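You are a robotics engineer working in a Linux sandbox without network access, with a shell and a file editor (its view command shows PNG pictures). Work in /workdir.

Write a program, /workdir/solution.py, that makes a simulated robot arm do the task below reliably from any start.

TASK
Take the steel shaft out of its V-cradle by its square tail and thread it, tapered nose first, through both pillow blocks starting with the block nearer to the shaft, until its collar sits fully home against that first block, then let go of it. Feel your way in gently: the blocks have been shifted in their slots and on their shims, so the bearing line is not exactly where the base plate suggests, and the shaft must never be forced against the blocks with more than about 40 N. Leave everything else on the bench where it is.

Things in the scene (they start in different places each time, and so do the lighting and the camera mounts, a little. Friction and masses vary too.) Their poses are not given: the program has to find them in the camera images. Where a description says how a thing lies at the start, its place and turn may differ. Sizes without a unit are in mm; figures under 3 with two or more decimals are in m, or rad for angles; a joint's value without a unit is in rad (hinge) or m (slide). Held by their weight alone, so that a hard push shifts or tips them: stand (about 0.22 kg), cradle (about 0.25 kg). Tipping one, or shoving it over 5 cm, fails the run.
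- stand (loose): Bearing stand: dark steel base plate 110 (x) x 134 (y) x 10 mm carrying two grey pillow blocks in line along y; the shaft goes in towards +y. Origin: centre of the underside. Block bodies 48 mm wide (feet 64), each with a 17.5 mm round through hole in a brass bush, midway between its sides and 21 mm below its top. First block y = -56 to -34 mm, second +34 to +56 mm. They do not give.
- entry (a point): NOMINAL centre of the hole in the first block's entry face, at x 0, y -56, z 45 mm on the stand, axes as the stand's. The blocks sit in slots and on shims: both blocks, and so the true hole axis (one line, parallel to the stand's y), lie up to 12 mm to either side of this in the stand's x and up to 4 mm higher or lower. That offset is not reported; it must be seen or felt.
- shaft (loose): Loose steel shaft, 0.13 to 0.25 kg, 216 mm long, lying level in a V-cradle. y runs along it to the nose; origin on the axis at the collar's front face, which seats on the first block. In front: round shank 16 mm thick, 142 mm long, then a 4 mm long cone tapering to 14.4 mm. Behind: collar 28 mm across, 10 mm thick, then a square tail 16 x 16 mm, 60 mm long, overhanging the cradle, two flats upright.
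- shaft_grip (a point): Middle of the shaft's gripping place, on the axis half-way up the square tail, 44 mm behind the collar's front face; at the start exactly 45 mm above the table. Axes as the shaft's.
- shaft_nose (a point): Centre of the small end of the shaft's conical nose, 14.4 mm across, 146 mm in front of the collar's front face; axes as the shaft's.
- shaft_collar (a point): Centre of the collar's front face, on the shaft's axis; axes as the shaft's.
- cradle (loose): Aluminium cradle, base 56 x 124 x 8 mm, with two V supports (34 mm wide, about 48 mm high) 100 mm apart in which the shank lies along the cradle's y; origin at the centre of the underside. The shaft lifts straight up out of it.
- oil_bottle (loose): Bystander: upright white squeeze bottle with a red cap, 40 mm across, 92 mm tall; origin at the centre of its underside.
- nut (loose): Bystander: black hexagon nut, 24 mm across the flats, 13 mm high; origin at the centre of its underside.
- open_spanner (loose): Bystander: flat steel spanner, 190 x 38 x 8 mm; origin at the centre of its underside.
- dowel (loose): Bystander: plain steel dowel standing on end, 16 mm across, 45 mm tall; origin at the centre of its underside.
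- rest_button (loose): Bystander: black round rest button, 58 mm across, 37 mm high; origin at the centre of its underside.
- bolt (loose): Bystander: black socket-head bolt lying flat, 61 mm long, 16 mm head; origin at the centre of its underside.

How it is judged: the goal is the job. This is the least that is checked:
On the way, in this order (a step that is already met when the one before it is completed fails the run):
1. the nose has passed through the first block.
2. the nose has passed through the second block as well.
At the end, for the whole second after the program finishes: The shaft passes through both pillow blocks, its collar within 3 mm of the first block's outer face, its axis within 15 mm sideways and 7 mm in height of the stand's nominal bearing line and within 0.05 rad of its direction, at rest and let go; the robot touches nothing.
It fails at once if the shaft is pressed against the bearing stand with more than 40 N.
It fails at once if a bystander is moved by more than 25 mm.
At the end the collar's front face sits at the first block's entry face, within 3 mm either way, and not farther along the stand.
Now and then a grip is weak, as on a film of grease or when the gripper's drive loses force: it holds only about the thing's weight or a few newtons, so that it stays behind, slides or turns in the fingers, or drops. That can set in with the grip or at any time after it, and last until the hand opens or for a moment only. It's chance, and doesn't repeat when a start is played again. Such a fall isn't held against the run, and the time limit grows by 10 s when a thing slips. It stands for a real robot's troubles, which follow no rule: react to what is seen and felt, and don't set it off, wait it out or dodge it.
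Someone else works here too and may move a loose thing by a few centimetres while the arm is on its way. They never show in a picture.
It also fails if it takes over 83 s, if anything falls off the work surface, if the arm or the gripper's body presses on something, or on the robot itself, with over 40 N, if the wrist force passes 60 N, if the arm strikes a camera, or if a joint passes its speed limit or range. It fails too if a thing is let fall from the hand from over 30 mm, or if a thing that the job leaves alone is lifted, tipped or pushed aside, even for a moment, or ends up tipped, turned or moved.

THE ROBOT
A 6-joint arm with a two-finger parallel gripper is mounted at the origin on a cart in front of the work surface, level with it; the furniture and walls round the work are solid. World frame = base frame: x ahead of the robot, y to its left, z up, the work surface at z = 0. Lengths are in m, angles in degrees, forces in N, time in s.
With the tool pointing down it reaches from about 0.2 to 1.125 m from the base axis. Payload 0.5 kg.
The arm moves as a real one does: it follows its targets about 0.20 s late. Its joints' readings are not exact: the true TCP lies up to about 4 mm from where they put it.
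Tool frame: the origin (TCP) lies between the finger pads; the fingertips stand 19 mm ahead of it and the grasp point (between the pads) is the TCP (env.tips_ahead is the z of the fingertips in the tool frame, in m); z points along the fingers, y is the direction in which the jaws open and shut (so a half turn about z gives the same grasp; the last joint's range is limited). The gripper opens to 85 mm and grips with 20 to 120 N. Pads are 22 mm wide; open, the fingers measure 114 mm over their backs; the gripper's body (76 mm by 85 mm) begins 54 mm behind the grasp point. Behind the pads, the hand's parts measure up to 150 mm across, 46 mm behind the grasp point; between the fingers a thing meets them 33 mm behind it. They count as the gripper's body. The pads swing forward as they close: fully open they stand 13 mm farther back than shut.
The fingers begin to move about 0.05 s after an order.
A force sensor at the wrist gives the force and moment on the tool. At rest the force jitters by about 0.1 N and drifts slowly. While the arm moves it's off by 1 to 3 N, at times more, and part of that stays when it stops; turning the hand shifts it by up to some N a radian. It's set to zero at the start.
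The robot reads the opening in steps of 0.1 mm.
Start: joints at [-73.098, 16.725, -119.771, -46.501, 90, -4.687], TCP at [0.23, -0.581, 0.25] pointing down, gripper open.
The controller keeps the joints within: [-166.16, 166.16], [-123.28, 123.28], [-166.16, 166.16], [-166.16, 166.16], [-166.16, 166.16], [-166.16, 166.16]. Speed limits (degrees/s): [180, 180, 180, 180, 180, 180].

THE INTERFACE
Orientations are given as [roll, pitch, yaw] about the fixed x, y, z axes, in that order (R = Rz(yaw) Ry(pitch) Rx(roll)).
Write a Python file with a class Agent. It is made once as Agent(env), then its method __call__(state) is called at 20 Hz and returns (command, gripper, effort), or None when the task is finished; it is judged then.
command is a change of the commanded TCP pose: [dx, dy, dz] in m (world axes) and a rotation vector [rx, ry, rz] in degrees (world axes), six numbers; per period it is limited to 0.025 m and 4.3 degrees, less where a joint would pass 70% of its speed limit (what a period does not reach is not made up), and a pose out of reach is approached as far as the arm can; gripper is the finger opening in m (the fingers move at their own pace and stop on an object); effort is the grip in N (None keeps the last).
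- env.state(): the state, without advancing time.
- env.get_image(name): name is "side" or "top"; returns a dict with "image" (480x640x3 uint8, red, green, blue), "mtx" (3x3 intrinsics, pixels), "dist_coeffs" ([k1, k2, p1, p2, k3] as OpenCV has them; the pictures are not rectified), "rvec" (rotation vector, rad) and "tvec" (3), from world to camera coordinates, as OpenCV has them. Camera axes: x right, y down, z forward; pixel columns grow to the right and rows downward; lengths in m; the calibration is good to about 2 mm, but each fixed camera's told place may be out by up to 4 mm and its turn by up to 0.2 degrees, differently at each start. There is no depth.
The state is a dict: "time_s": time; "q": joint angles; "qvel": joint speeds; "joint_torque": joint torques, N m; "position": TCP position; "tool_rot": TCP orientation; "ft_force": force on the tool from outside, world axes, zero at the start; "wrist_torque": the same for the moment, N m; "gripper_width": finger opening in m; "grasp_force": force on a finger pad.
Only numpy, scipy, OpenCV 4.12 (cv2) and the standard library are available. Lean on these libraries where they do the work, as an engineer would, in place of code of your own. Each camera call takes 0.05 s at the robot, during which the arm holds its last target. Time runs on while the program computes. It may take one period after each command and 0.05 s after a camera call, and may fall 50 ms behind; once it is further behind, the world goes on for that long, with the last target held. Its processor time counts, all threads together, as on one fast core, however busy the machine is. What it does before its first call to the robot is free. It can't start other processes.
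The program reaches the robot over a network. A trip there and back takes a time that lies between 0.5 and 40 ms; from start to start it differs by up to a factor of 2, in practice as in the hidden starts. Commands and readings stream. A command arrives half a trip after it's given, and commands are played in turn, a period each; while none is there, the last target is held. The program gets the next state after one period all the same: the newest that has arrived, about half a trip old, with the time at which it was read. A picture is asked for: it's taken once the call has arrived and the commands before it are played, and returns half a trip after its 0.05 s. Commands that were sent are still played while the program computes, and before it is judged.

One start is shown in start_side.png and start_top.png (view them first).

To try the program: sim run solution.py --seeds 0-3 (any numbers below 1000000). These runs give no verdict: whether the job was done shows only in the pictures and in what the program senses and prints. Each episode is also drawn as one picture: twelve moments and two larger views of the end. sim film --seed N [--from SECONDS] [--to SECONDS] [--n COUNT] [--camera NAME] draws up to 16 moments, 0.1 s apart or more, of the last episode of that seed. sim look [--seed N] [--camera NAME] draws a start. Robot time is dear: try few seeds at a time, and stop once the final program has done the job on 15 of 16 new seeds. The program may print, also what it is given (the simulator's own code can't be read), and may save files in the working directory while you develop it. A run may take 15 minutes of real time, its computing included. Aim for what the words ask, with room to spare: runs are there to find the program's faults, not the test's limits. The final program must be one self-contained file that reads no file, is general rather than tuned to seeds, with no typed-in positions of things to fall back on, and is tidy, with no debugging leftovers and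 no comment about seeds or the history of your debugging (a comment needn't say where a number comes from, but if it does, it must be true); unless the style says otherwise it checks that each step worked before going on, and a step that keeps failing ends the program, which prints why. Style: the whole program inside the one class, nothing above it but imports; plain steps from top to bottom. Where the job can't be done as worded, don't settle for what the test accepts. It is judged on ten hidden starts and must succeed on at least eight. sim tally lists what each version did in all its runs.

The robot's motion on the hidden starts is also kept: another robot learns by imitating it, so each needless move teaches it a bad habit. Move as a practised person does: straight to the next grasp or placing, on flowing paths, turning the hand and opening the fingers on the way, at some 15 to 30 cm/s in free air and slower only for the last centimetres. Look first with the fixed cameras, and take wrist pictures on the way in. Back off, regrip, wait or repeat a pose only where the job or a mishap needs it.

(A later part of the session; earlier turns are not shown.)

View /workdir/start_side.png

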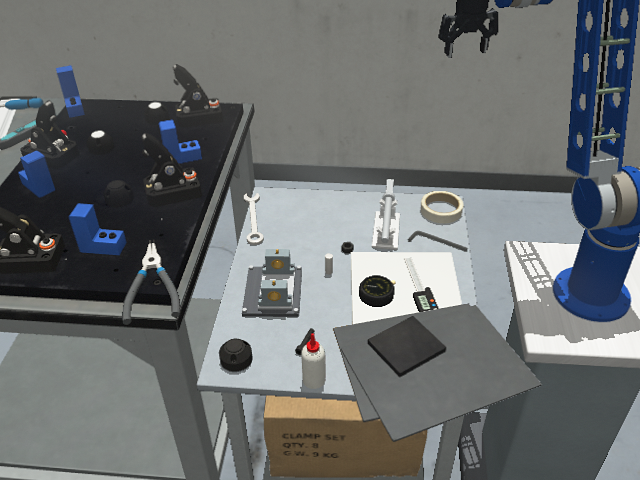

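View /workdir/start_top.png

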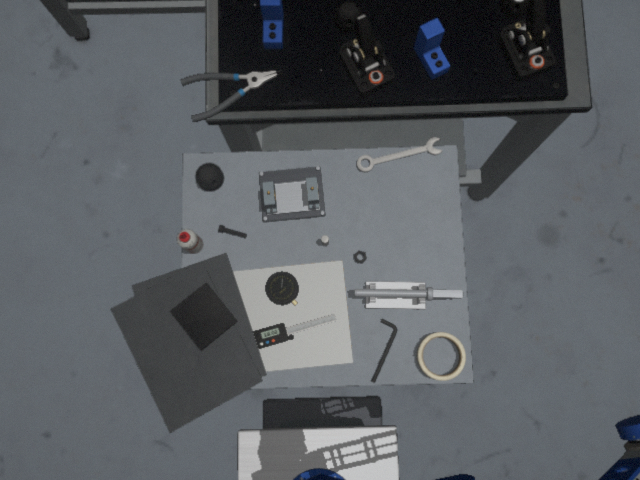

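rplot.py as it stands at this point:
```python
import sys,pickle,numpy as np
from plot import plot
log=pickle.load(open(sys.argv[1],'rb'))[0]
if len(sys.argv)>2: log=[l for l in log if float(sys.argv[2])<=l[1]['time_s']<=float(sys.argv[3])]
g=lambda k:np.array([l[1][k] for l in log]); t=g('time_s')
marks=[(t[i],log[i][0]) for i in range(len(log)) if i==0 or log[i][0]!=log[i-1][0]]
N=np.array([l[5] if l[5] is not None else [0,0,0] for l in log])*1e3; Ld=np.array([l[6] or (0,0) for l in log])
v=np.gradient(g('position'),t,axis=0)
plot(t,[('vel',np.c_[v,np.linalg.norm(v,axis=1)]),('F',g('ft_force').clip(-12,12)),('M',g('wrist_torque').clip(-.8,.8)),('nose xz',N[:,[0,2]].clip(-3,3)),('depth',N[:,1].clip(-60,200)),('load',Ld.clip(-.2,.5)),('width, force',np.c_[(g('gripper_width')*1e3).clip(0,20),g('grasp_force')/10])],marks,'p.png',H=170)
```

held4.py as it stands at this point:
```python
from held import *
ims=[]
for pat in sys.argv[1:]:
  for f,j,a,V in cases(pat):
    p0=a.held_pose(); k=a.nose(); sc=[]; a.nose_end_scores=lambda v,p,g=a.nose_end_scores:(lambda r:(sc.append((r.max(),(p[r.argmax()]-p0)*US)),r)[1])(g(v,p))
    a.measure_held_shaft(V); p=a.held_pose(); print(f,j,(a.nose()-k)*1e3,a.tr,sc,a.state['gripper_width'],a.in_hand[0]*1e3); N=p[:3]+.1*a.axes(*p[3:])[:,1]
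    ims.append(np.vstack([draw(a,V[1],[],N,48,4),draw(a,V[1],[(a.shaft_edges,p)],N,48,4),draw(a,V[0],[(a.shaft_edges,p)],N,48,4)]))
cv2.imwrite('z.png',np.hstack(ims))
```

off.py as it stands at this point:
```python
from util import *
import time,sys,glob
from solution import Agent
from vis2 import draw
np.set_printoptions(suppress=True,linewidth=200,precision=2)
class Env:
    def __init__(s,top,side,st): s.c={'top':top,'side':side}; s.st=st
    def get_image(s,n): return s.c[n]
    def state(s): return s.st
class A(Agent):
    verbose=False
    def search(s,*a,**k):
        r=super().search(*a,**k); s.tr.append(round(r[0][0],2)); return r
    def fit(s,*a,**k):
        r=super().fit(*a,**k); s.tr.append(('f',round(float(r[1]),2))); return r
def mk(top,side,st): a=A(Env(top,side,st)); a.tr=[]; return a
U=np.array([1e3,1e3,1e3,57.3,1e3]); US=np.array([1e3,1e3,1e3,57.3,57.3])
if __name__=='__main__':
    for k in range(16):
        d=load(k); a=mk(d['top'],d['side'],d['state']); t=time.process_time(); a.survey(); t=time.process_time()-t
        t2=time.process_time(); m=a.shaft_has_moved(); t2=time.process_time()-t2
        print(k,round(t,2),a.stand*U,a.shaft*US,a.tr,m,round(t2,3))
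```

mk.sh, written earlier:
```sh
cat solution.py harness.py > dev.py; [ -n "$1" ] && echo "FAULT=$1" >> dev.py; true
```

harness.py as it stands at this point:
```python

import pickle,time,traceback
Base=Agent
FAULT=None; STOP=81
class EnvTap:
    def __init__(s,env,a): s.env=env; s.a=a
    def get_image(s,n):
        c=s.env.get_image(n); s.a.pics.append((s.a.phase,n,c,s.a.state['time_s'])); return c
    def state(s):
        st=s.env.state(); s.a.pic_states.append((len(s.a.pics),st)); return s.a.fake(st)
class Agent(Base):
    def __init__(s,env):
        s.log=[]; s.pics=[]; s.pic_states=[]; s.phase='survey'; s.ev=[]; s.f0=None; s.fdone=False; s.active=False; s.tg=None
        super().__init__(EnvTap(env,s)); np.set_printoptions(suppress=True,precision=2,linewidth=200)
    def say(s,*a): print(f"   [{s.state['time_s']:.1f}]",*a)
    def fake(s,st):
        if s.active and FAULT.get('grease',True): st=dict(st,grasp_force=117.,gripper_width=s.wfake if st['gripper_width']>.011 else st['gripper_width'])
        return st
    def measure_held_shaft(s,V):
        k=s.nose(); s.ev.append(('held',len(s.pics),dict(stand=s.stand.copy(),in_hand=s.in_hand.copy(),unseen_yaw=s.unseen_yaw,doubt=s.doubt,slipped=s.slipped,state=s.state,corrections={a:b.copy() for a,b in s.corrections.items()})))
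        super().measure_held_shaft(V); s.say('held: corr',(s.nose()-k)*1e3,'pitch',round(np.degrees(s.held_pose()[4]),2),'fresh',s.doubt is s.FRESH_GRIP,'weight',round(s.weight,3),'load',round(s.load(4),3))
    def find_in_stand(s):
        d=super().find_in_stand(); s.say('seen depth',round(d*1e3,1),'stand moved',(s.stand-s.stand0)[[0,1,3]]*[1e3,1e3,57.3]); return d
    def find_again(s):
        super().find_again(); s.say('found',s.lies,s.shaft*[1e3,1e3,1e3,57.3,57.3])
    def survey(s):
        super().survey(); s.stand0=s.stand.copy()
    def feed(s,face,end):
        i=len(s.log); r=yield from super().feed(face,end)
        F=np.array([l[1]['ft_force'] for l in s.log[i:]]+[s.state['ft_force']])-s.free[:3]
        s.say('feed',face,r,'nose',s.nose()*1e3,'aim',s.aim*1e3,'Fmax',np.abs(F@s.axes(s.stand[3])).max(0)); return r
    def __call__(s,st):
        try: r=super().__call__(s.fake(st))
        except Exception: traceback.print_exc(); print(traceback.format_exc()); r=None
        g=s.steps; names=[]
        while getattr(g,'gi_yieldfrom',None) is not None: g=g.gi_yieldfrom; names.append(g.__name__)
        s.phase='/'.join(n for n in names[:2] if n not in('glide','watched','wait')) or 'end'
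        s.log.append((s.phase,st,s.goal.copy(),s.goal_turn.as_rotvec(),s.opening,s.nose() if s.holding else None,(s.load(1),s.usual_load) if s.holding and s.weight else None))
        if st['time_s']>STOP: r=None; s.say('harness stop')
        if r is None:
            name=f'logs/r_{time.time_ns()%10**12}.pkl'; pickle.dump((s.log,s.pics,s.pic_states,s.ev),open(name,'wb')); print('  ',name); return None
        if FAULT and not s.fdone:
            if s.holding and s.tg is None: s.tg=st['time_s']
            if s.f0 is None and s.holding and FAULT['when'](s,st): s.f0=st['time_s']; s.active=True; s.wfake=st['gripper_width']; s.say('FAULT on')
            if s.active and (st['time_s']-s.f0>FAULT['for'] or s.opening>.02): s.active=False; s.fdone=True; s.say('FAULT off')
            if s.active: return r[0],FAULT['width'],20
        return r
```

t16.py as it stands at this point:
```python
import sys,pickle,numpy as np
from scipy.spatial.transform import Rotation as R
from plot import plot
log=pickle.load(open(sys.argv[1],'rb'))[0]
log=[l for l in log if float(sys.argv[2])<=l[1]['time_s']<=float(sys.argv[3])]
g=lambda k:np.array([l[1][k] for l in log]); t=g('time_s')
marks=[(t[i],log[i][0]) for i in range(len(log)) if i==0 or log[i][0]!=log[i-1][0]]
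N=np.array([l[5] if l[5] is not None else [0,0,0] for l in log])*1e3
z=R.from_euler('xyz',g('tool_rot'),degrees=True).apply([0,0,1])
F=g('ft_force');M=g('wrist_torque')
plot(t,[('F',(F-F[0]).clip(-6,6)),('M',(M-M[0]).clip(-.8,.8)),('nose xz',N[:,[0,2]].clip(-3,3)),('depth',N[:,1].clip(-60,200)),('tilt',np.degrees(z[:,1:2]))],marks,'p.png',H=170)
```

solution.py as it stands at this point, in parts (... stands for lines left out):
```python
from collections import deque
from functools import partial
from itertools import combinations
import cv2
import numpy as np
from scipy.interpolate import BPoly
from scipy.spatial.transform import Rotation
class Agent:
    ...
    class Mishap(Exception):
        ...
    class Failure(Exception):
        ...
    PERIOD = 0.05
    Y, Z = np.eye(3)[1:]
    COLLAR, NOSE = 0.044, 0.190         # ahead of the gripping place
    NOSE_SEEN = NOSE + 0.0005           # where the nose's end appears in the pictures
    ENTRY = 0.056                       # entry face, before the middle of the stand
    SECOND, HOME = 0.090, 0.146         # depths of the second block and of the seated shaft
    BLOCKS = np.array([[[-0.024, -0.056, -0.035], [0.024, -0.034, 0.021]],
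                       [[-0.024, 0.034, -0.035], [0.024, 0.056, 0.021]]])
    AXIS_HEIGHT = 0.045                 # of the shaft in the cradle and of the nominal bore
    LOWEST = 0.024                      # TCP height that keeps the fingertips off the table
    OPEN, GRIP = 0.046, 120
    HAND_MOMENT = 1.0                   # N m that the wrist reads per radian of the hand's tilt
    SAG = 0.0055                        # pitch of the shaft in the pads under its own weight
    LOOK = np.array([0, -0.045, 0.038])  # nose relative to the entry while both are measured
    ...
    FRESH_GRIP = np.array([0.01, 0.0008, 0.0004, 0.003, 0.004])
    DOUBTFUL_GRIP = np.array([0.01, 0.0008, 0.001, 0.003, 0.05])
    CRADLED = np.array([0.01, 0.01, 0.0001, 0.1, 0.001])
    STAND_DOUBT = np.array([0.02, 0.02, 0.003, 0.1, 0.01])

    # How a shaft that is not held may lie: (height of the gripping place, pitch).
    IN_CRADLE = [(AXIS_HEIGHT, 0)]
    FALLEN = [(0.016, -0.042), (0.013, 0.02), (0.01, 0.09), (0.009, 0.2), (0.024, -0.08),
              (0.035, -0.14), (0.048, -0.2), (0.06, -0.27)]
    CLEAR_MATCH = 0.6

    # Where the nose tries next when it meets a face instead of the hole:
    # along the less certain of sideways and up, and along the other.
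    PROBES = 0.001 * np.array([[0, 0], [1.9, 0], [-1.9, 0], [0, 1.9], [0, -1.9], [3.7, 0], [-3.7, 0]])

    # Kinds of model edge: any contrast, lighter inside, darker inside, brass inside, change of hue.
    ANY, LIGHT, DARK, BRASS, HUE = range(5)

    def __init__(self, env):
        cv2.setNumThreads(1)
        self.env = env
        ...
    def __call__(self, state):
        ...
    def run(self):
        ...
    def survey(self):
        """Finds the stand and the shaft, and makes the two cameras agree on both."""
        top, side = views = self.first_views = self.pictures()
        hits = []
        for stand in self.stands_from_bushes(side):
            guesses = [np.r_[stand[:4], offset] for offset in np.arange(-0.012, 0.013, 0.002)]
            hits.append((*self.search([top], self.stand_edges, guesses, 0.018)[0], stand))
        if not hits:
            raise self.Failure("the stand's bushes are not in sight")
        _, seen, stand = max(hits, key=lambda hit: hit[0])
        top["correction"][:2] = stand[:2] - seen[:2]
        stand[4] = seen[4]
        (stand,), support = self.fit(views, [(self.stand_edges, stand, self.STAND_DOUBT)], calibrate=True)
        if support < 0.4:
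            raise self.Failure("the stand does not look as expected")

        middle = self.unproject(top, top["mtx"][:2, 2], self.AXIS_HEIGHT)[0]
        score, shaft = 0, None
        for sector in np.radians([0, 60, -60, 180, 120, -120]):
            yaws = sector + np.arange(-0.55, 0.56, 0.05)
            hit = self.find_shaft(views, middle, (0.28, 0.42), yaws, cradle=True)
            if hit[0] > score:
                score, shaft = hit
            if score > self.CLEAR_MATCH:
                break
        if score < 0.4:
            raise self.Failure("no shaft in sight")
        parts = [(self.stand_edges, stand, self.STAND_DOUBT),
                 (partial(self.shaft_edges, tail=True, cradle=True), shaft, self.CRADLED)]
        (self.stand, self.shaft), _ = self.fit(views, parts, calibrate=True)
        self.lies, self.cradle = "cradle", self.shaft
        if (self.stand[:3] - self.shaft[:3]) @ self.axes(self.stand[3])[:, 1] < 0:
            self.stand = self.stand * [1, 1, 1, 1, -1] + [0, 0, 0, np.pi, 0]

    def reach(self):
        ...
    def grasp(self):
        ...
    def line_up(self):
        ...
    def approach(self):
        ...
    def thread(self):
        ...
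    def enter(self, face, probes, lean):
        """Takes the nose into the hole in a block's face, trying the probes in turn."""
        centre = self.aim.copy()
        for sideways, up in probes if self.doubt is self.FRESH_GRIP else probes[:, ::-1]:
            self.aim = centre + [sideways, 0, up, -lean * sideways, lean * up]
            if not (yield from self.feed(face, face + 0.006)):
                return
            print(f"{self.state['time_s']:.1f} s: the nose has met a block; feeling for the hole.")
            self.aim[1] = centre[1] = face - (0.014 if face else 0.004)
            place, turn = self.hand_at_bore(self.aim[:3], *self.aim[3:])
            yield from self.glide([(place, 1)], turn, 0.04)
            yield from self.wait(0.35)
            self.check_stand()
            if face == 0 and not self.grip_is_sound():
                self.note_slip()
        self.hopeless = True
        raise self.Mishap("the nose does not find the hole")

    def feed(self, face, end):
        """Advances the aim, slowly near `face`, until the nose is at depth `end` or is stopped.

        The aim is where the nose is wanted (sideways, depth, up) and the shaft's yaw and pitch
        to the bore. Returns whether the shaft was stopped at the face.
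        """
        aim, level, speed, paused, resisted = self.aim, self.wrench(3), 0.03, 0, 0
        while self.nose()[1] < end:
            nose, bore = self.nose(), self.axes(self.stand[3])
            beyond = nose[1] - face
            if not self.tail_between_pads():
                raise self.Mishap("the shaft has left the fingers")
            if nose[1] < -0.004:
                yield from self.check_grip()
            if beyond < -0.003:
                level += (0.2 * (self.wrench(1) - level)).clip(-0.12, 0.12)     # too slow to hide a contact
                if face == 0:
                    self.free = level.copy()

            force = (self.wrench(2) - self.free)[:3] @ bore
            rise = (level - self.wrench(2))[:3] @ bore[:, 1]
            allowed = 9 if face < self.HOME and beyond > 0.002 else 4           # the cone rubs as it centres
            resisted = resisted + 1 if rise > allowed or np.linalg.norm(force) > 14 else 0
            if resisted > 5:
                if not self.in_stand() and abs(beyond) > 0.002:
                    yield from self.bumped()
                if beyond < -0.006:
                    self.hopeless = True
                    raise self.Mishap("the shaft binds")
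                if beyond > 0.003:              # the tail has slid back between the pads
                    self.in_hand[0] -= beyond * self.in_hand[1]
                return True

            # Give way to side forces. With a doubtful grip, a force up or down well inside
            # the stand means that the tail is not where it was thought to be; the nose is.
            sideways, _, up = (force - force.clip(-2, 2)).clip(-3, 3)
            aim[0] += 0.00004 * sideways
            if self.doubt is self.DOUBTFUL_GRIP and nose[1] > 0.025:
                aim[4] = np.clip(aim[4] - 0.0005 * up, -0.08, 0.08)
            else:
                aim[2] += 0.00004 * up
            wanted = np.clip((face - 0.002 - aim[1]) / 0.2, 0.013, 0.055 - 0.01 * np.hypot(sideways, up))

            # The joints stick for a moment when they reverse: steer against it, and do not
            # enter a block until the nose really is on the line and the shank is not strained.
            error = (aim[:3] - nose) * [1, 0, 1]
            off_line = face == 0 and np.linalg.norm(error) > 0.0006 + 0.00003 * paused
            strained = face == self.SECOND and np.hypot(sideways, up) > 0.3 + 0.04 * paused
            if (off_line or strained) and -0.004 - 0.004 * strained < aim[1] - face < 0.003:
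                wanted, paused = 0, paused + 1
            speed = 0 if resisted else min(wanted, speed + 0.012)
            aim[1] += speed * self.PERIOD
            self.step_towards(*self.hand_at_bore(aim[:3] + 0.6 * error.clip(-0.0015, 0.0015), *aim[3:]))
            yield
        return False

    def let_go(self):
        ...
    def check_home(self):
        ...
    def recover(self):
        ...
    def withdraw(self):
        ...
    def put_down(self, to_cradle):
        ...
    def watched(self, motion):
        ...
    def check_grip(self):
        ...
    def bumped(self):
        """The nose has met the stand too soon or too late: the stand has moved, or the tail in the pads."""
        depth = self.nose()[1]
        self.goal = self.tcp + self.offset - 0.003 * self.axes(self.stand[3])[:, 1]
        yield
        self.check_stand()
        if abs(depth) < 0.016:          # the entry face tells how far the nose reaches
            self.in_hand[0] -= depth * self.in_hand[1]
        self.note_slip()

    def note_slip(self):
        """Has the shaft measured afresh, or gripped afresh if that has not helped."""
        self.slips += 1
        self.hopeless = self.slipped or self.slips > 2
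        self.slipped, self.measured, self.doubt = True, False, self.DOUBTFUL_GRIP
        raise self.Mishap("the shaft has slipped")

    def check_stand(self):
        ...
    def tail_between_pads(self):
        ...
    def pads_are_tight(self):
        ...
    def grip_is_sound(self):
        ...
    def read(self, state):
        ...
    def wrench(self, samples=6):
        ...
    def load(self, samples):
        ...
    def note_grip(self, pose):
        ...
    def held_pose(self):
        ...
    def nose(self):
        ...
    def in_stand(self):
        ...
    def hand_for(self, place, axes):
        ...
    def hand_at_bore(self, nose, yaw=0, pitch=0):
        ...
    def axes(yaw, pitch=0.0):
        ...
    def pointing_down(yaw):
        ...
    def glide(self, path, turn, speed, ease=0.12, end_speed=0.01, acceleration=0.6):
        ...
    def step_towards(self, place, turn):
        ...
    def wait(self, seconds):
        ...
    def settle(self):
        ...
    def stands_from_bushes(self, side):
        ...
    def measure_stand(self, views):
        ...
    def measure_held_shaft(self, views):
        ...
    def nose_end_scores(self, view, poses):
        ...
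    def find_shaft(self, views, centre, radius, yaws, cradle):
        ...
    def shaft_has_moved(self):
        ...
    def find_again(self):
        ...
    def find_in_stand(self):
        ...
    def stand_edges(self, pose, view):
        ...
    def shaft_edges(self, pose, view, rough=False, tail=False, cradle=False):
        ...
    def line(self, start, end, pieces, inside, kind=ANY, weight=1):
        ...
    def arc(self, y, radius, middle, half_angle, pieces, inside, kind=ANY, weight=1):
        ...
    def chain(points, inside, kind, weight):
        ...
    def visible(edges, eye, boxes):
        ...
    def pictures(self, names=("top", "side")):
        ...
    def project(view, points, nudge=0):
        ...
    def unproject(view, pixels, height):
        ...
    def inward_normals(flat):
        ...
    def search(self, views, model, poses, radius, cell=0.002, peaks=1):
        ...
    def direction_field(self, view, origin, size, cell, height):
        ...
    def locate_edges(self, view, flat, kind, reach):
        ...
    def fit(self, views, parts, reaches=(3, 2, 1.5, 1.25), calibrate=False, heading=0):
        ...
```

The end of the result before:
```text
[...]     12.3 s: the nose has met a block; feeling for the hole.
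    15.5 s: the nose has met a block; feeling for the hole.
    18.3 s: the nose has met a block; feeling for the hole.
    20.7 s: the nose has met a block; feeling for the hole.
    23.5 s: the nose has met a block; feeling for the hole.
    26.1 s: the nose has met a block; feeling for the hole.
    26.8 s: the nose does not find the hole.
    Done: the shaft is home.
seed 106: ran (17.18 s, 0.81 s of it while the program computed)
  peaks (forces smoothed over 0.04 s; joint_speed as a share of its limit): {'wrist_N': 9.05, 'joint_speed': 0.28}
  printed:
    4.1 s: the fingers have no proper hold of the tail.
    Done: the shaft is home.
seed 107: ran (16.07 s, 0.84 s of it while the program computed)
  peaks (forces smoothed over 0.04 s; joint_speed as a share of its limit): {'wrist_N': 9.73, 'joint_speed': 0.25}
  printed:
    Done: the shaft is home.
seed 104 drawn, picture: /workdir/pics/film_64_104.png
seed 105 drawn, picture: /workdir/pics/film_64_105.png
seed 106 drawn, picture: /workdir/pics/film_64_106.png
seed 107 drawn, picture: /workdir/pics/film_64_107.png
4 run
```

```bash
cd /workdir && sim film --seed 105 --from 3 --to 9 --n 12 --camera side; cp $(ls -t pics/* | head -1) keep105.png; bash mk.sh "None; STOP=16"; sim run dev.py --seeds 105; L=$(ls -t logs/* | head -1); python3 rplot.py $L 2.5 16;  OMP_NUM_THREADS=1 python3 held4.py $L
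```

View /workdir/z.png

View /workdir/keep105.png

```text
picture: /workdir/pics/part_3_105.png
seed 105: ran (15.87 s, 0.71 s of it while the program computed)
  peaks (forces smoothed over 0.04 s; joint_speed as a share of its limit): {'wrist_N': 8.45, 'joint_speed': 0.26}
  printed:
       [6.0] held: corr [-0.53  0.03  0.07] pitch 0.01 fresh True weight 0.099 load 0.12
       [7.1] feed 0 False nose [-0.47 -7.46 -1.69] aim [ 0.   -3.53  0.    0.    0.  ] Fmax [0.65 1.35 0.52]
       [8.7] feed 0 False nose [0.13 6.2  0.09] aim [0.   8.77 0.   0.   0.  ] Fmax [0.59 0.47 0.9 ]
       [11.3] feed 0.09 False nose [ 0.04 96.48 -0.11] aim [ 0. 99.  0.  0.  0.] Fmax [1.55 1.01 0.94]
       [13.1] feed 0.146 True nose [  0.65 146.46  -0.72] aim [  0.   150.09   0.     0.     0.  ] Fmax [1.11 8.12 1.04]
       [14.4] seen depth 146.4 stand moved [ 0.16  0.04 -0.01]
    Done: the shaft is home.
       logs/r_981941082018.pkl
seed 105 drawn, picture: /workdir/pics/film_65_105.png
1 run
logs/r_981941082018.pkl 0 [-0.53  0.03  0.07] [0.86, ('f', 0.88)] [(np.float64(0.775462743736687), array([-0.99,  0.16,  0.  ,  0.  ,  0.  ]))] 0.013804 [-0.77  0.36  1.38]
```

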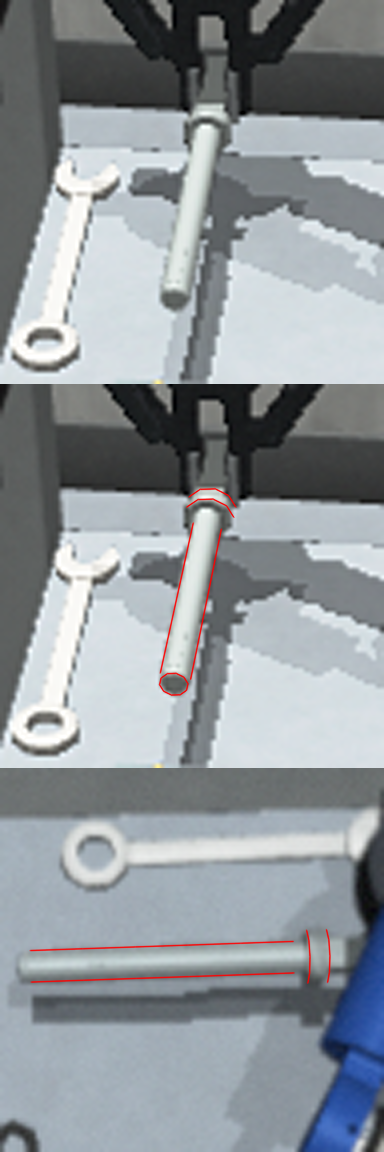

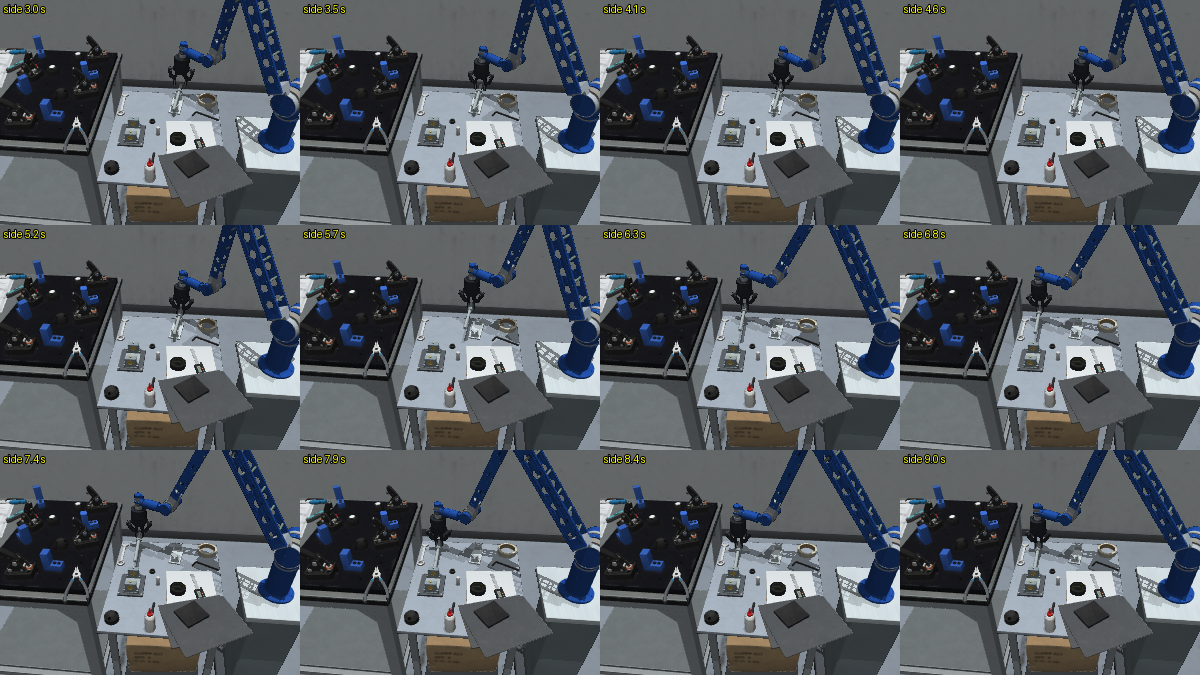

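```bash
cd /workdir && python3 - <<'E'
s=open('solution.py').read()
def rep(a,b,n=1):
    global s
    assert s.count(a)==n,(a,s.count(a))
    s=s.replace(a,b)
rep("""    # Where the nose tries next when it meets a face instead of the hole:
    # along the less certain of sideways and up, and along the other.
    PROBES = 0.001 * np.array([[0, 0], [1.9, 0], [-1.9, 0], [0, 1.9], [0, -1.9], [3.7, 0], [-3.7, 0]])
""","""    # Where the nose tries in turn while it meets a face instead of the hole: (sideways, up).
    PROBES = 0.001 * np.array([[0, 0], [0, -1.9], [0, 1.9], [1.9, 0], [-1.9, 0], [3.7, 0], [-3.7, 0]])
""")
rep("for sideways, up in probes if self.doubt is self.FRESH_GRIP else probes[:, ::-1]:","for sideways, up in probes:")
rep("""                if not self.in_stand() and abs(beyond) > 0.002:
""","""                if not self.in_stand() and (abs(beyond) > 0.002 or self.doubt is self.FRESH_GRIP):
""")
rep('''"""The nose has met the stand too soon or too late: the stand has moved, or the tail in the pads."""''','''"""The nose has met the stand unexpectedly: either the stand has moved, or the tail in the pads."""''')
rep('''raise self.Mishap("the shaft has slipped")''','''raise self.Mishap("the shaft seems to have slipped")''')
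open('solution.py','w').write(s)
h=open('harness.py').read()
if 'SKEW' not in h:
    h=h.replace("FAULT=None;","SKEW=None; FAULT=None;").replace("super().measure_held_shaft(V); s.say(","super().measure_held_shaft(V); s.skew(); s.say(").replace("    def find_in_stand(s):","""    def skew(s):
        if SKEW is None: return
        if SKEW[1] and s.doubt is s.FRESH_GRIP: s.note_grip(s.held_pose()+[0,0,0,0,SKEW[1]])
        s.in_hand[0,1]+=SKEW[0]
    def find_in_stand(s):""")
open('harness.py','w').write(h)
E
bash mk.sh "None; SKEW=(0,.03)"; sim run dev.py --seeds 37;  bash mk.sh "None; SKEW=(.0024,0)"; sim run dev.py --seeds 38
```

```text
seed 37: ran (18.78 s, 0.88 s of it while the program computed)
  peaks (forces smoothed over 0.04 s; joint_speed as a share of its limit): {'wrist_N': 11.14, 'joint_speed': 0.3}
  printed:
    4.0 s: the grip has weakened.
       [7.5] held: corr [  4.24  -3.14 -14.94] pitch -4.48 fresh False weight 0.162 load 0.149
       [8.8] held: corr [-0.07  0.09 -0.57] pitch -0.17 fresh False weight 0.162 load 0.147
       [10.0] feed 0 False nose [-0.29 -7.75 -1.97] aim [ 0.   -3.53  0.    0.    0.  ] Fmax [1.05 0.75 0.97]
       [11.5] feed 0 False nose [ 0.09  6.5  -0.19] aim [0.   9.42 0.   0.   0.  ] Fmax [0.66 0.64 0.92]
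       [14.2] feed 0.09 False nose [ 0.24 96.08 -0.06] aim [ 0.   99.15  0.    0.    0.  ] Fmax [1.24 0.89 1.16]
       [16.0] feed 0.146 True nose [  0.63 145.8   -1.13] aim [  0.   150.58   0.     0.    -8.9 ] Fmax [1.79 9.9  4.67]
       [17.3] seen depth 145.8 stand moved [-0.25 -0.   -0.01]
    Done: the shaft is home.
       logs/r_45766388519.pkl
seed 37 drawn, picture: /workdir/pics/film_66_37.png
1 run
seed 38: ran (39.64 s, 1.18 s of it while the program computed)
  peaks (forces smoothed over 0.04 s; joint_speed as a share of its limit): {'wrist_N': 13.32, 'joint_speed': 0.26}; upsets: ['stand was moved 34 mm at 5.7 s']
  printed:
       [6.3] held: corr [-2.81 -0.04  0.17] pitch 0.04 fresh True weight 0.151 load 0.151
       [7.7] feed 0 False nose [-0.75 -7.21 -2.03] aim [ 0.   -3.53  0.    0.    0.  ] Fmax [0.49 0.79 1.05]
    9.3 s: the shaft seems to have slipped.
       [11.9] held: corr [ 0.57  0.11 -1.1 ] pitch -0.22 fresh False weight 0.151 load 0.171
       [13.2] held: corr [ 0.21 -0.09  0.21] pitch 0.09 fresh False weight 0.151 load 0.149
       [14.3] feed 0 False nose [-0.49 -7.25 -1.96] aim [ 0.   -3.53  0.    0.    0.  ] Fmax [1.18 0.77 1.12]
       [15.7] feed 0 True nose [ 0.31  0.25 -0.11] aim [0.   4.22 0.   0.   0.  ] Fmax [0.82 7.36 0.69]
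    15.7 s: the nose has met a block; feeling for the hole.
       [18.1] feed 0 True nose [ 0.32 -0.19 -3.37] aim [ 0.    2.45 -1.9   0.    0.  ] Fmax [0.44 5.55 0.89]
    18.1 s: the nose has met a block; feeling for the hole.
       [27.1] feed 0 True nose [-0.13  0.27 -2.33] aim [0.01 7.6  1.9  0.   0.  ] Fmax [ 2.25 12.67  0.89]
    27.1 s: the nose has met a block; feeling for the hole.
       [30.0] feed 0 True nose [ 2.4   0.05 -2.72] aim [1.86 8.25 0.05 0.   0.  ] Fmax [2.49 7.64 2.61]
    30.0 s: the nose has met a block; feeling for the hole.
       [32.5] feed 0 False nose [-1.82  6.36  0.02] aim [-1.9   8.95  0.    0.    0.  ] Fmax [0.56 0.49 0.49]
       [35.1] feed 0.09 False nose [-1.9  96.49 -0.17] aim [-1.9  99.04  0.    0.    0.  ] Fmax [0.76 1.04 0.95]
       [36.9] feed 0.146 True nose [ -1.27 145.92  -0.75] aim [ -1.9 150.1   0.    0.    0. ] Fmax [0.89 8.92 1.65]
       [38.2] seen depth 146.8 stand moved [  2.35 -33.39  -0.01]
    Done: the shaft is home.
       logs/r_86359124223.pkl
seed 38 drawn, picture: /workdir/pics/film_67_38.png
1 run
```

```bash
cd /workdir && python3 - <<'E'
s=open('t16.py').read().replace("N[:,1].clip(-60,200)","N[:,1].clip(-14,14)").replace("(F-F[0]).clip(-6,6)","(F-F[0]).clip(-16,16)")
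open('t17.py','w').write(s)
E
python3 t17.py logs/r_86359124223.pkl 14 33
```

View /workdir/p.png

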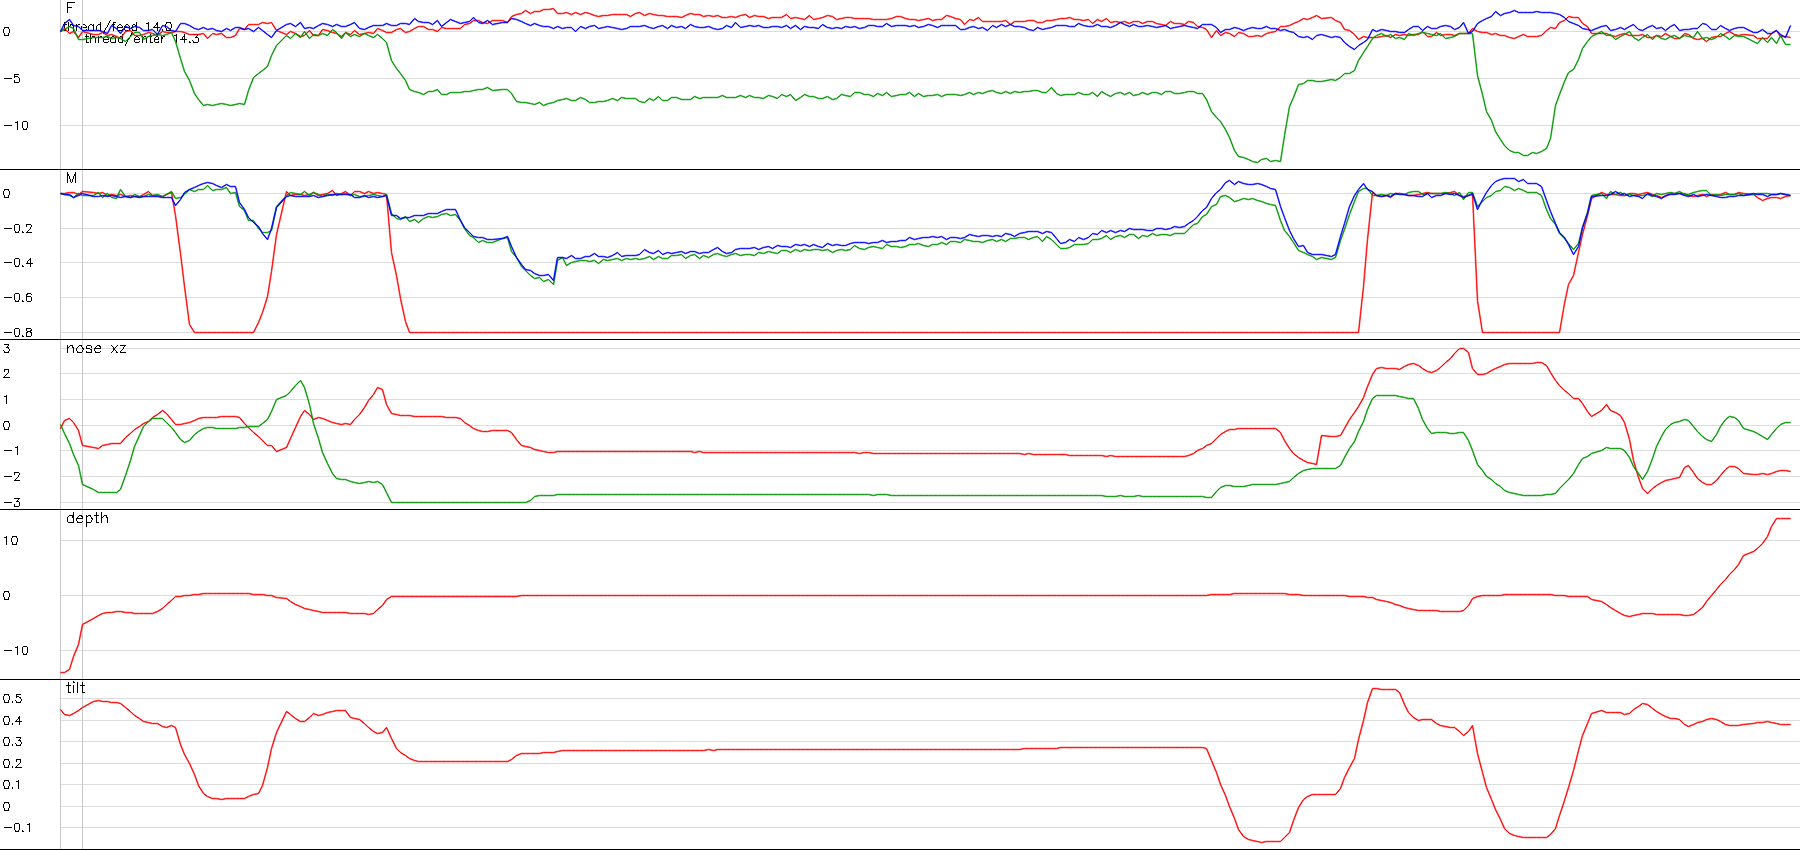

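```bash
cd /workdir && python3 - <<'E'
s=open('solution.py').read()
a="            self.aim[1] = centre[1] = face - (0.014 if face else 0.004)\n"
assert a in s
s=s.replace(a,"            self.aim[1] = centre[1] = face - 0.012      # far enough to overcome the joints' friction\n")
open('solution.py','w').write(s)
E
bash mk.sh "None; SKEW=(.0024,0)"; sim run dev.py --seeds 38
```

```text
seed 38: ran (35.08 s, 1.17 s of it while the program computed)
  peaks (forces smoothed over 0.04 s; joint_speed as a share of its limit): {'wrist_N': 8.57, 'joint_speed': 0.26}; upsets: ['stand was moved 34 mm at 5.7 s']
  printed:
       [6.3] held: corr [-2.81 -0.04  0.17] pitch 0.04 fresh True weight 0.151 load 0.151
       [7.7] feed 0 False nose [-0.75 -7.21 -2.03] aim [ 0.   -3.53  0.    0.    0.  ] Fmax [0.49 0.79 1.05]
    9.3 s: the shaft seems to have slipped.
       [11.9] held: corr [ 0.57  0.11 -1.1 ] pitch -0.22 fresh False weight 0.151 load 0.171
       [13.2] held: corr [ 0.25 -0.09  0.18] pitch 0.08 fresh False weight 0.151 load 0.155
       [14.3] feed 0 False nose [-0.49 -7.24 -1.96] aim [ 0.   -3.53  0.    0.    0.  ] Fmax [1.15 0.75 1.11]
       [15.7] feed 0 True nose [ 0.29  0.29 -0.12] aim [0.   4.22 0.   0.   0.  ] Fmax [0.85 7.28 0.68]
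    15.7 s: the nose has met a block; feeling for the hole.
       [19.1] feed 0 True nose [ 0.53 -0.04 -1.74] aim [ 0.   3.9 -1.9  0.   0. ] Fmax [0.64 7.14 0.72]
    19.1 s: the nose has met a block; feeling for the hole.
       [21.7] feed 0 True nose [0.06 0.08 1.67] aim [0.  3.2 1.9 0.  0. ] Fmax [1.18 6.66 0.75]
    21.7 s: the nose has met a block; feeling for the hole.
       [24.8] feed 0 True nose [ 2.33 -0.17  0.03] aim [1.9  3.85 0.   0.   0.  ] Fmax [0.74 7.42 0.88]
    24.8 s: the nose has met a block; feeling for the hole.
       [27.9] feed 0 False nose [-1.94  6.62 -0.06] aim [-1.9  9.1  0.   0.   0. ] Fmax [0.85 0.72 0.56]
       [30.6] feed 0.09 False nose [-1.9  96.51 -0.18] aim [-1.9  99.08  0.    0.    0.  ] Fmax [1.25 1.63 1.17]
       [32.3] feed 0.146 True nose [ -1.32 145.83  -0.6 ] aim [ -1.9  149.46   0.     0.     0.  ] Fmax [1.19 7.91 0.84]
       [33.6] seen depth 145.7 stand moved [  3.38 -33.47   0.06]
    Done: the shaft is home.
       logs/r_144204422007.pkl
seed 38 drawn, picture: /workdir/pics/film_68_38.png
1 run
```

```bash
cd /workdir && md5sum solution.py; sim run solution.py --seeds 200-203
```

```text
cb758c06c376670460adc7fd9139c9a8  solution.py
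seed 200: ran (16.23 s, 0.75 s of it while the program computed)
  peaks (forces smoothed over 0.04 s; joint_speed as a share of its limit): {'wrist_N': 9.87, 'joint_speed': 0.27}
  printed:
    Done: the shaft is home.
seed 201: ran (15.99 s, 0.72 s of it while the program computed)
  peaks (forces smoothed over 0.04 s; joint_speed as a share of its limit): {'wrist_N': 9.3, 'joint_speed': 0.2}
  printed:
    Done: the shaft is home.
seed 202: ran (15.59 s, 0.75 s of it while the program computed)
  peaks (forces smoothed over 0.04 s; joint_speed as a share of its limit): {'wrist_N': 9.62, 'joint_speed': 0.22}
  printed:
    Done: the shaft is home.
seed 203: ran (19.45 s, 4.12 s of it while the program computed)
  peaks (forces smoothed over 0.04 s; joint_speed as a share of its limit): {'wrist_N': 10.48, 'joint_speed': 0.25}
  printed:
    Done: the shaft is home.
seed 200 drawn, picture: /workdir/pics/film_72_200.png
seed 201 drawn, picture: /workdir/pics/film_72_201.png
seed 202 drawn, picture: /workdir/pics/film_72_202.png
seed 203 drawn, picture: /workdir/pics/film_72_203.png
4 run
```

View /workdir/pics/film_72_203.png

```bash
cd /workdir && sim run solution.py --seeds 204-207
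```

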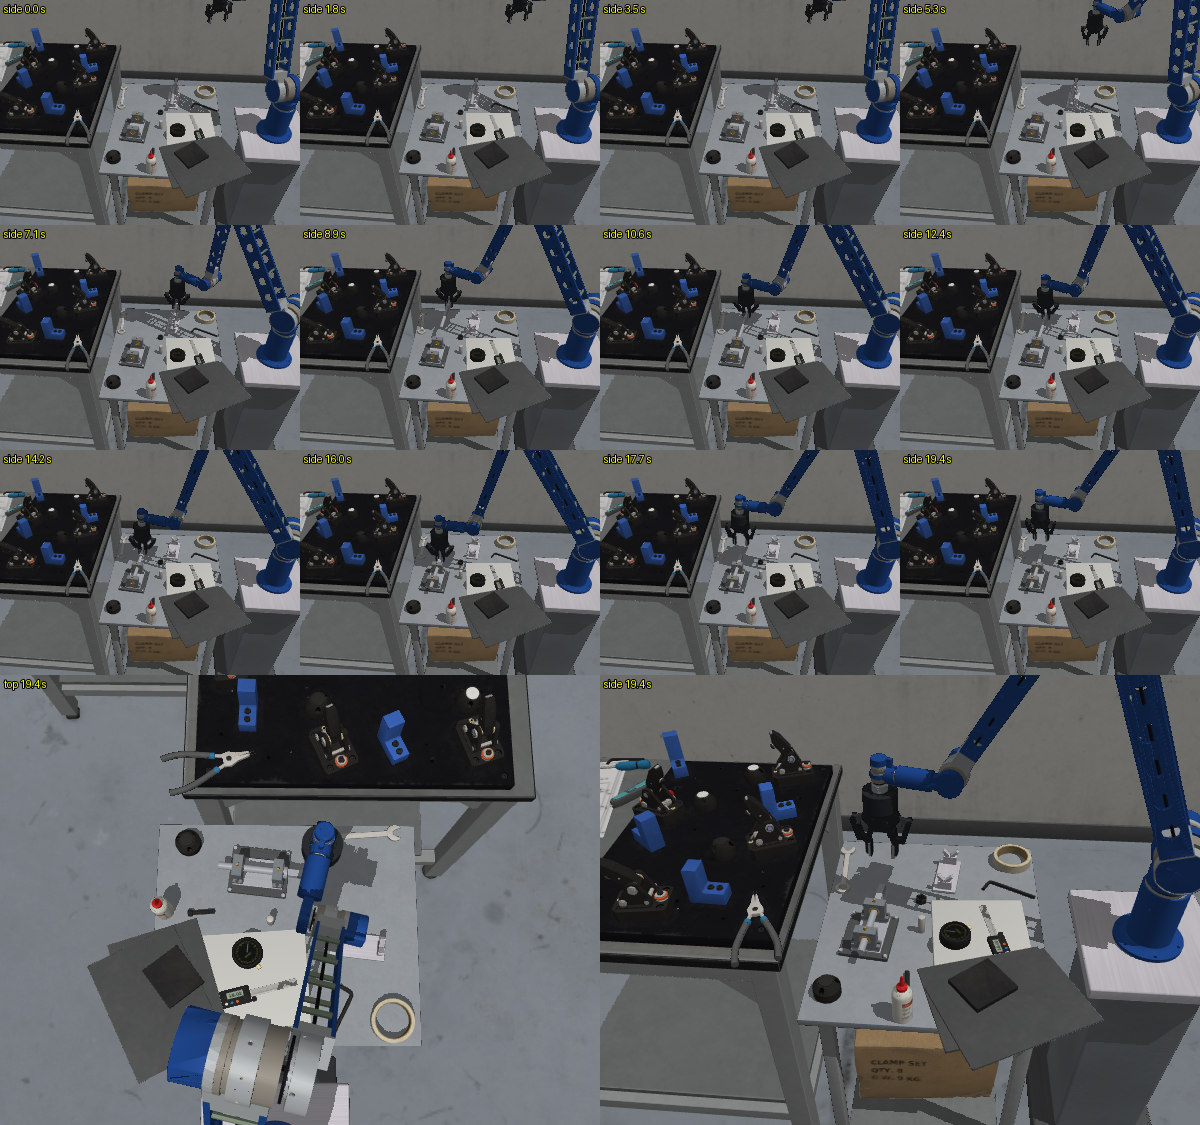

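```text
seed 204: ran (19.95 s, 4.28 s of it while the program computed)
  peaks (forces smoothed over 0.04 s; joint_speed as a share of its limit): {'wrist_N': 9.51, 'joint_speed': 0.23}
  printed:
    Done: the shaft is home.
seed 205: ran (19.42 s, 4.19 s of it while the program computed)
  peaks (forces smoothed over 0.04 s; joint_speed as a share of its limit): {'wrist_N': 9.88, 'joint_speed': 0.25}
  printed:
    Done: the shaft is home.
seed 206: ran (15.85 s, 0.73 s of it while the program computed)
  peaks (forces smoothed over 0.04 s; joint_speed as a share of its limit): {'wrist_N': 8.87, 'joint_speed': 0.23}
  printed:
    Done: the shaft is home.
seed 207: ran (18.52 s, 0.77 s of it while the program computed)
  peaks (forces smoothed over 0.04 s; joint_speed as a share of its limit): {'wrist_N': 9.14, 'joint_speed': 0.19}; upsets: ['stand was moved 16 mm at 6.6 s']
  printed:
    7.3 s: the stand has been moved.
    Done: the shaft is home.
seed 204 drawn, picture: /workdir/pics/film_76_204.png
seed 205 drawn, picture: /workdir/pics/film_76_205.png
seed 206 drawn, picture: /workdir/pics/film_76_206.png
seed 207 drawn, picture: /workdir/pics/film_76_207.png
4 run
```

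```bash
cd /workdir && cat grab.py; grep -n -A6 "def load" util.py; ls data | head -30
```

```text
import numpy as np, cv2, pickle, os, time
class Agent:
    def __init__(s, env):
        s.env=env
    def __call__(s, st):
        d={'state':st}
        for n in ('side','top'):
            d[n]=s.env.get_image(n)
        d['top2']=s.env.get_image('top'); d['side2']=s.env.get_image('side')
        k=len(os.listdir('data'))
        pickle.dump(d,open(f'data/g{k}.pkl','wb'))
        print(k); return None
2:def load(k): return pickle.load(open(f'data/g{k}.pkl','rb'))
3-def proj(c,P): return cv2.projectPoints(np.asarray(P,float).reshape(-1,3),c['rvec'],c['tvec'],c['mtx'],c['dist_coeffs'])[0].reshape(-1,2)
4-def center(c):
5-    R=cv2.Rodrigues(c['rvec'])[0]; return -R.T@c['tvec']
6-def back(c,uv,z):
7-    R=cv2.Rodrigues(c['rvec'])[0]; n=cv2.undistortPoints(np.array(uv,float).reshape(-1,1,2),c['mtx'],c['dist_coeffs']).reshape(-1,2)
8-    d=np.c_[n,np.ones(len(n))]@R; o=center(c); return o+d*((z-o[2])/d[:,2:3])
g0.pkl
g1.pkl
g10.pkl
g11.pkl
g12.pkl
g13.pkl
g14.pkl
g15.pkl
g2.pkl
g3.pkl
g4.pkl
g5.pkl
g6.pkl
g7.pkl
g8.pkl
g9.pkl
```

```bash
cd /workdir && for s in 203 204 205; do sim run grab.py --seeds $s | grep -v drawn | head -4 | tr '\n' ' '; echo; done; cat > t18.py <<'E'
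from off import *
import os
from functools import partial
starts=[(f'g{k}',)+tuple(load(k)[n] for n in('top','side','state')) for k in range(len(os.listdir('data')))]
seen=set()
for f in sorted(glob.glob('logs/r_*'),key=os.path.getmtime):
    log,pics,_,_=pickle.load(open(f,'rb')); key=pics[0][2]['tvec'].round(5).tobytes()
    if key not in seen: seen.add(key); starts.append((f[-10:],pics[0][2],pics[1][2],log[0][1]))
pickle.dump(starts,open('starts.pkl','wb'))
for name,top,side,st in starts:
    a=mk(top,side,st); a.survey(); true=a.shaft
    a=mk(top,side,st); a.CLEAR_MATCH=2; hits=[]; S=a.search
    def tap(v,m,p,r,**k):
        h=S(v,m,p,r,**k)
        if np.isscalar(r) and r==0.02: hits.append(h[0])
        return h
    a.search=tap; a.survey()
    d=np.array([np.linalg.norm((p-true)*[1,1,0,.2,0]) for _,p in hits]); sc=np.array([s for s,_ in hits])
    first=np.arange(len(d))<12
    print(name,'true',sc[d<.008].max().round(2),'idx',np.argmax(d<.008),'near',sc[(d>=.008)&(d<.03)].max(initial=0).round(2),'false first sector',sc[(d>=.03)&first].max().round(2),'false other',sc[(d>=.03)&~first].max().round(2),true*US)
E
OMP_NUM_THREADS=1 python3 t18.py
```

```text
seed 203: ran (1.52 s)   peaks (forces smoothed over 0.04 s; joint_speed as a share of its limit): {'wrist_N': 0.05, 'joint_speed': 0.0}   printed:     16 
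seed 204: ran (1.53 s)   peaks (forces smoothed over 0.04 s; joint_speed as a share of its limit): {'wrist_N': 0.05, 'joint_speed': 0.0}   printed:     17 
seed 205: ran (1.52 s)   peaks (forces smoothed over 0.04 s; joint_speed as a share of its limit): {'wrist_N': 0.05, 'joint_speed': 0.0}   printed:     18 
g0 true 0.68 idx 0 near 0.39 false first sector 0.39 false other 0.51 [ 454.5  -272.35   44.98   -9.91   -0.01]
g1 true 0.71 idx 0 near 0.0 false first sector 0.45 false other 0.5 [ 433.74 -317.3    44.99    4.14    0.01]
g2 true 0.69 idx 0 near 0.0 false first sector 0.44 false other 0.47 [ 471.29 -294.25   44.99   15.12   -0.  ]
g3 true 0.69 idx 0 near 0.49 false first sector 0.49 false other 0.51 [ 518.43 -288.59   44.99   -5.34    0.  ]
g4 true 0.73 idx 0 near 0.0 false first sector 0.44 false other 0.49 [ 443.69 -294.54   44.99    0.97   -0.  ]
g5 true 0.7 idx 0 near 0.0 false first sector 0.38 false other 0.48 [ 389.99 -318.25   44.99  -15.14   -0.  ]
g6 true 0.72 idx 0 near 0.0 false first sector 0.46 false other 0.51 [ 415.76 -322.23   44.98   -7.35   -0.02]
g7 true 0.73 idx 0 near 0.0 false first sector 0.38 false other 0.46 [ 466.06 -350.03   44.99    5.77   -0.01]
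g8 true 0.78 idx 0 near 0.0 false first sector 0.45 false other 0.51 [ 390.33 -294.3    44.99  -15.61   -0.  ]
g9 true 0.65 idx 0 near 0.37 false first sector 0.45 false other 0.48 [ 403.76 -273.82   44.98  -17.65   -0.01]
g10 true 0.66 idx 0 near 0.0 false first sector 0.39 false other 0.47 [ 460.15 -325.52   44.99   -1.75    0.01]
g11 true 0.63 idx 0 near 0.0 false first sector 0.43 false other 0.52 [ 410.39 -352.9    44.99   -7.57    0.01]
g12 true 0.74 idx 0 near 0.0 false first sector 0.4 false other 0.5 [ 484.62 -260.04   44.98   14.39   -0.  ]
g13 true 0.74 idx 0 near 0.0 false first sector 0.44 false other 0.51 [ 456.34 -347.79   44.99    5.99   -0.01]
g14 true 0.71 idx 0 near 0.0 false first sector 0.41 false other 0.5 [ 409.62 -328.59   44.98  -26.12    0.01]
g15 true 0.75 idx 0 near 0.0 false first sector 0.46 false other 0.52 [ 487.93 -333.51   44.99   21.35   -0.  ]
g16 true 0.55 idx 0 near 0.0 false first sector 0.39 false other 0.41 [ 438.29 -284.06   44.98   -5.98    0.  ]
g17 true 0.56 idx 1 near 0.25 false first sector 0.44 false other 0.41 [ 483.64 -322.26   44.99   10.5    -0.  ]
g18 true 0.58 idx 0 near 0.32 false first sector 0.41 false other 0.49 [ 492.93 -326.51   44.98   11.24    0.  ]
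256935.pkl true 0.76 idx 0 near 0.0 false first sector 0.36 false other 0.52 [ 477.1  -311.42   44.98   13.9    -0.01]
152655.pkl true 0.64 idx 0 near 0.0 false first sector 0.44 false other 0.48 [ 423.66 -351.02   44.99   -0.27    0.  ]
862274.pkl true 0.68 idx 0 near 0.0 false first sector 0.41 false other 0.47 [ 407.05 -323.18   44.98  -21.15   -0.01]
934335.pkl true 0.68 idx 0 near 0.0 false first sector 0.39 false other 0.4 [ 472.86 -303.42   44.99    4.06    0.  ]
998576.pkl true 0.66 idx 0 near 0.0 false first sector 0.43 false other 0.45 [ 473.15 -255.4    44.98  -16.71   -0.  ]
320752.pkl true 0.67 idx 0 near 0.3 false first sector 0.46 false other 0.47 [ 508.24 -269.59   44.98   20.42   -0.  ]
740287.pkl true 0.67 idx 0 near 0.0 false first sector 0.44 false other 0.51 [ 388.95 -313.98   44.99  -28.2    -0.  ]
743909.pkl true 0.69 idx 0 near 0.46 false first sector 0.45 false other 0.54 [ 446.87 -345.65   44.98   -9.34   -0.01]
887353.pkl true 0.75 idx 0 near 0.0 false first sector 0.47 false other 0.56 [ 408.57 -305.12   44.99   -6.67   -0.  ]
057400.pkl true 0.68 idx 0 near 0.0 false first sector 0.46 false other 0.49 [ 464.87 -274.68   44.99  -10.06   -0.01]
575007.pkl true 0.79 idx 0 near 0.26 false first sector 0.45 false other 0.52 [ 432.7  -304.85   44.98  -13.05    0.  ]
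182187.pkl true 0.71 idx 0 near 0.45 false first sector 0.39 false other 0.52 [ 440.17 -329.98   44.99    2.04   -0.01]
097386.pkl true 0.69 idx 0 near 0.0 false first sector 0.43 false other 0.49 [ 500.69 -338.68   44.98   11.48   -0.01]
798394.pkl true 0.67 idx 0 near 0.0 false first sector 0.44 false other 0.46 [ 404.22 -295.04   44.98  -12.28    0.  ]
484854.pkl true 0.78 idx 0 near 0.34 false first sector 0.45 false other 0.52 [ 397.05 -308.     44.99   -7.27   -0.  ]
432418.pkl true 0.65 idx 0 near 0.23 false first sector 0.46 false other 0.52 [ 450.91 -309.53   44.99   -0.11   -0.  ]
402350.pkl true 0.75 idx 0 near 0.46 false first sector 0.47 false other 0.52 [ 446.39 -297.98   44.99    4.39    0.01]
397981.pkl true 0.73 idx 0 near 0.0 false first sector 0.43 false other 0.55 [ 475.39 -269.21   44.99    5.23    0.01]
082018.pkl true 0.7 idx 0 near 0.0 false first sector 0.45 false other 0.52 [ 424.25 -310.75   44.99   -9.07    0.  ]
388519.pkl true 0.68 idx 0 near 0.0 false first sector 0.41 false other 0.48 [ 369.72 -293.46   44.99  -29.37    0.01]
124223.pkl true 0.68 idx 0 near 0.46 false first sector 0.46 false other 0.53 [ 398.5  -273.65   44.98  -10.19   -0.01]
```

```bash
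cd /workdir && cat > t19.py <<'E'
from off import *
out=[]
for name,top,side,st in pickle.load(open('starts.pkl','rb')):
    a=mk(top,side,st); t=time.process_time(); a.survey(); out.append(np.r_[a.shaft*US,a.stand*U,time.process_time()-t])
np.save(sys.argv[1],out)
E
OMP_NUM_THREADS=1 python3 t19.py old.npy; python3 - <<'E'
s=open('solution.py').read()
a="""            if hit[0] > score:
                score, shaft = hit
            if score > self.CLEAR_MATCH:
                break
"""
assert a in s
s=s.replace(a,"""            if hit[0] > score + 0.1:    # a later sector has to do clearly better
                score, shaft = hit
            if score > 0.5:
                break
""")
open('solution.py','w').write(s)
E
OMP_NUM_THREADS=1 python3 t19.py new.npy; python3 -c "
import numpy as np;o,n=np.load('old.npy'),np.load('new.npy');print(len(o),abs(o-n)[:,:-1].max(),o[:,-1].max(),n[:,-1].max())"; md5sum solution.py; sim run solution.py --seeds 300-303
```

```text
40 0.0 4.151108673999998 0.7318936009999994
9bb2808b83fb5db5bcad31cc511fb5d5  solution.py
seed 300: ran (16.92 s, 0.8 s of it while the program computed)
  peaks (forces smoothed over 0.04 s; joint_speed as a share of its limit): {'wrist_N': 9.77, 'joint_speed': 0.3}
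  printed:
    3.9 s: the grip has weakened.
    Done: the shaft is home.
seed 301: ran (17.54 s, 0.92 s of it while the program computed)
  peaks (forces smoothed over 0.04 s; joint_speed as a share of its limit): {'wrist_N': 9.44, 'joint_speed': 0.19}; upsets: ['stand was moved 23 mm at 6.9 s']
  printed:
    7.1 s: the stand has been moved.
    Done: the shaft is home.
seed 302: ran (16.97 s, 0.88 s of it while the program computed)
  peaks (forces smoothed over 0.04 s; joint_speed as a share of its limit): {'wrist_N': 12.23, 'joint_speed': 0.21}; upsets: ['stand was moved 35 mm at 6.7 s']
  printed:
    7.1 s: the stand has been moved.
    Done: the shaft is home.
seed 303: ran (17.36 s, 0.86 s of it while the program computed)
  peaks (forces smoothed over 0.04 s; joint_speed as a share of its limit): {'wrist_N': 11.34, 'joint_speed': 0.23}
  printed:
    Done: the shaft is home.
seed 300 drawn, picture: /workdir/pics/film_83_300.png
seed 301 drawn, picture: /workdir/pics/film_83_301.png
seed 302 drawn, picture: /workdir/pics/film_83_302.png
seed 303 drawn, picture: /workdir/pics/film_83_303.png
4 run
```

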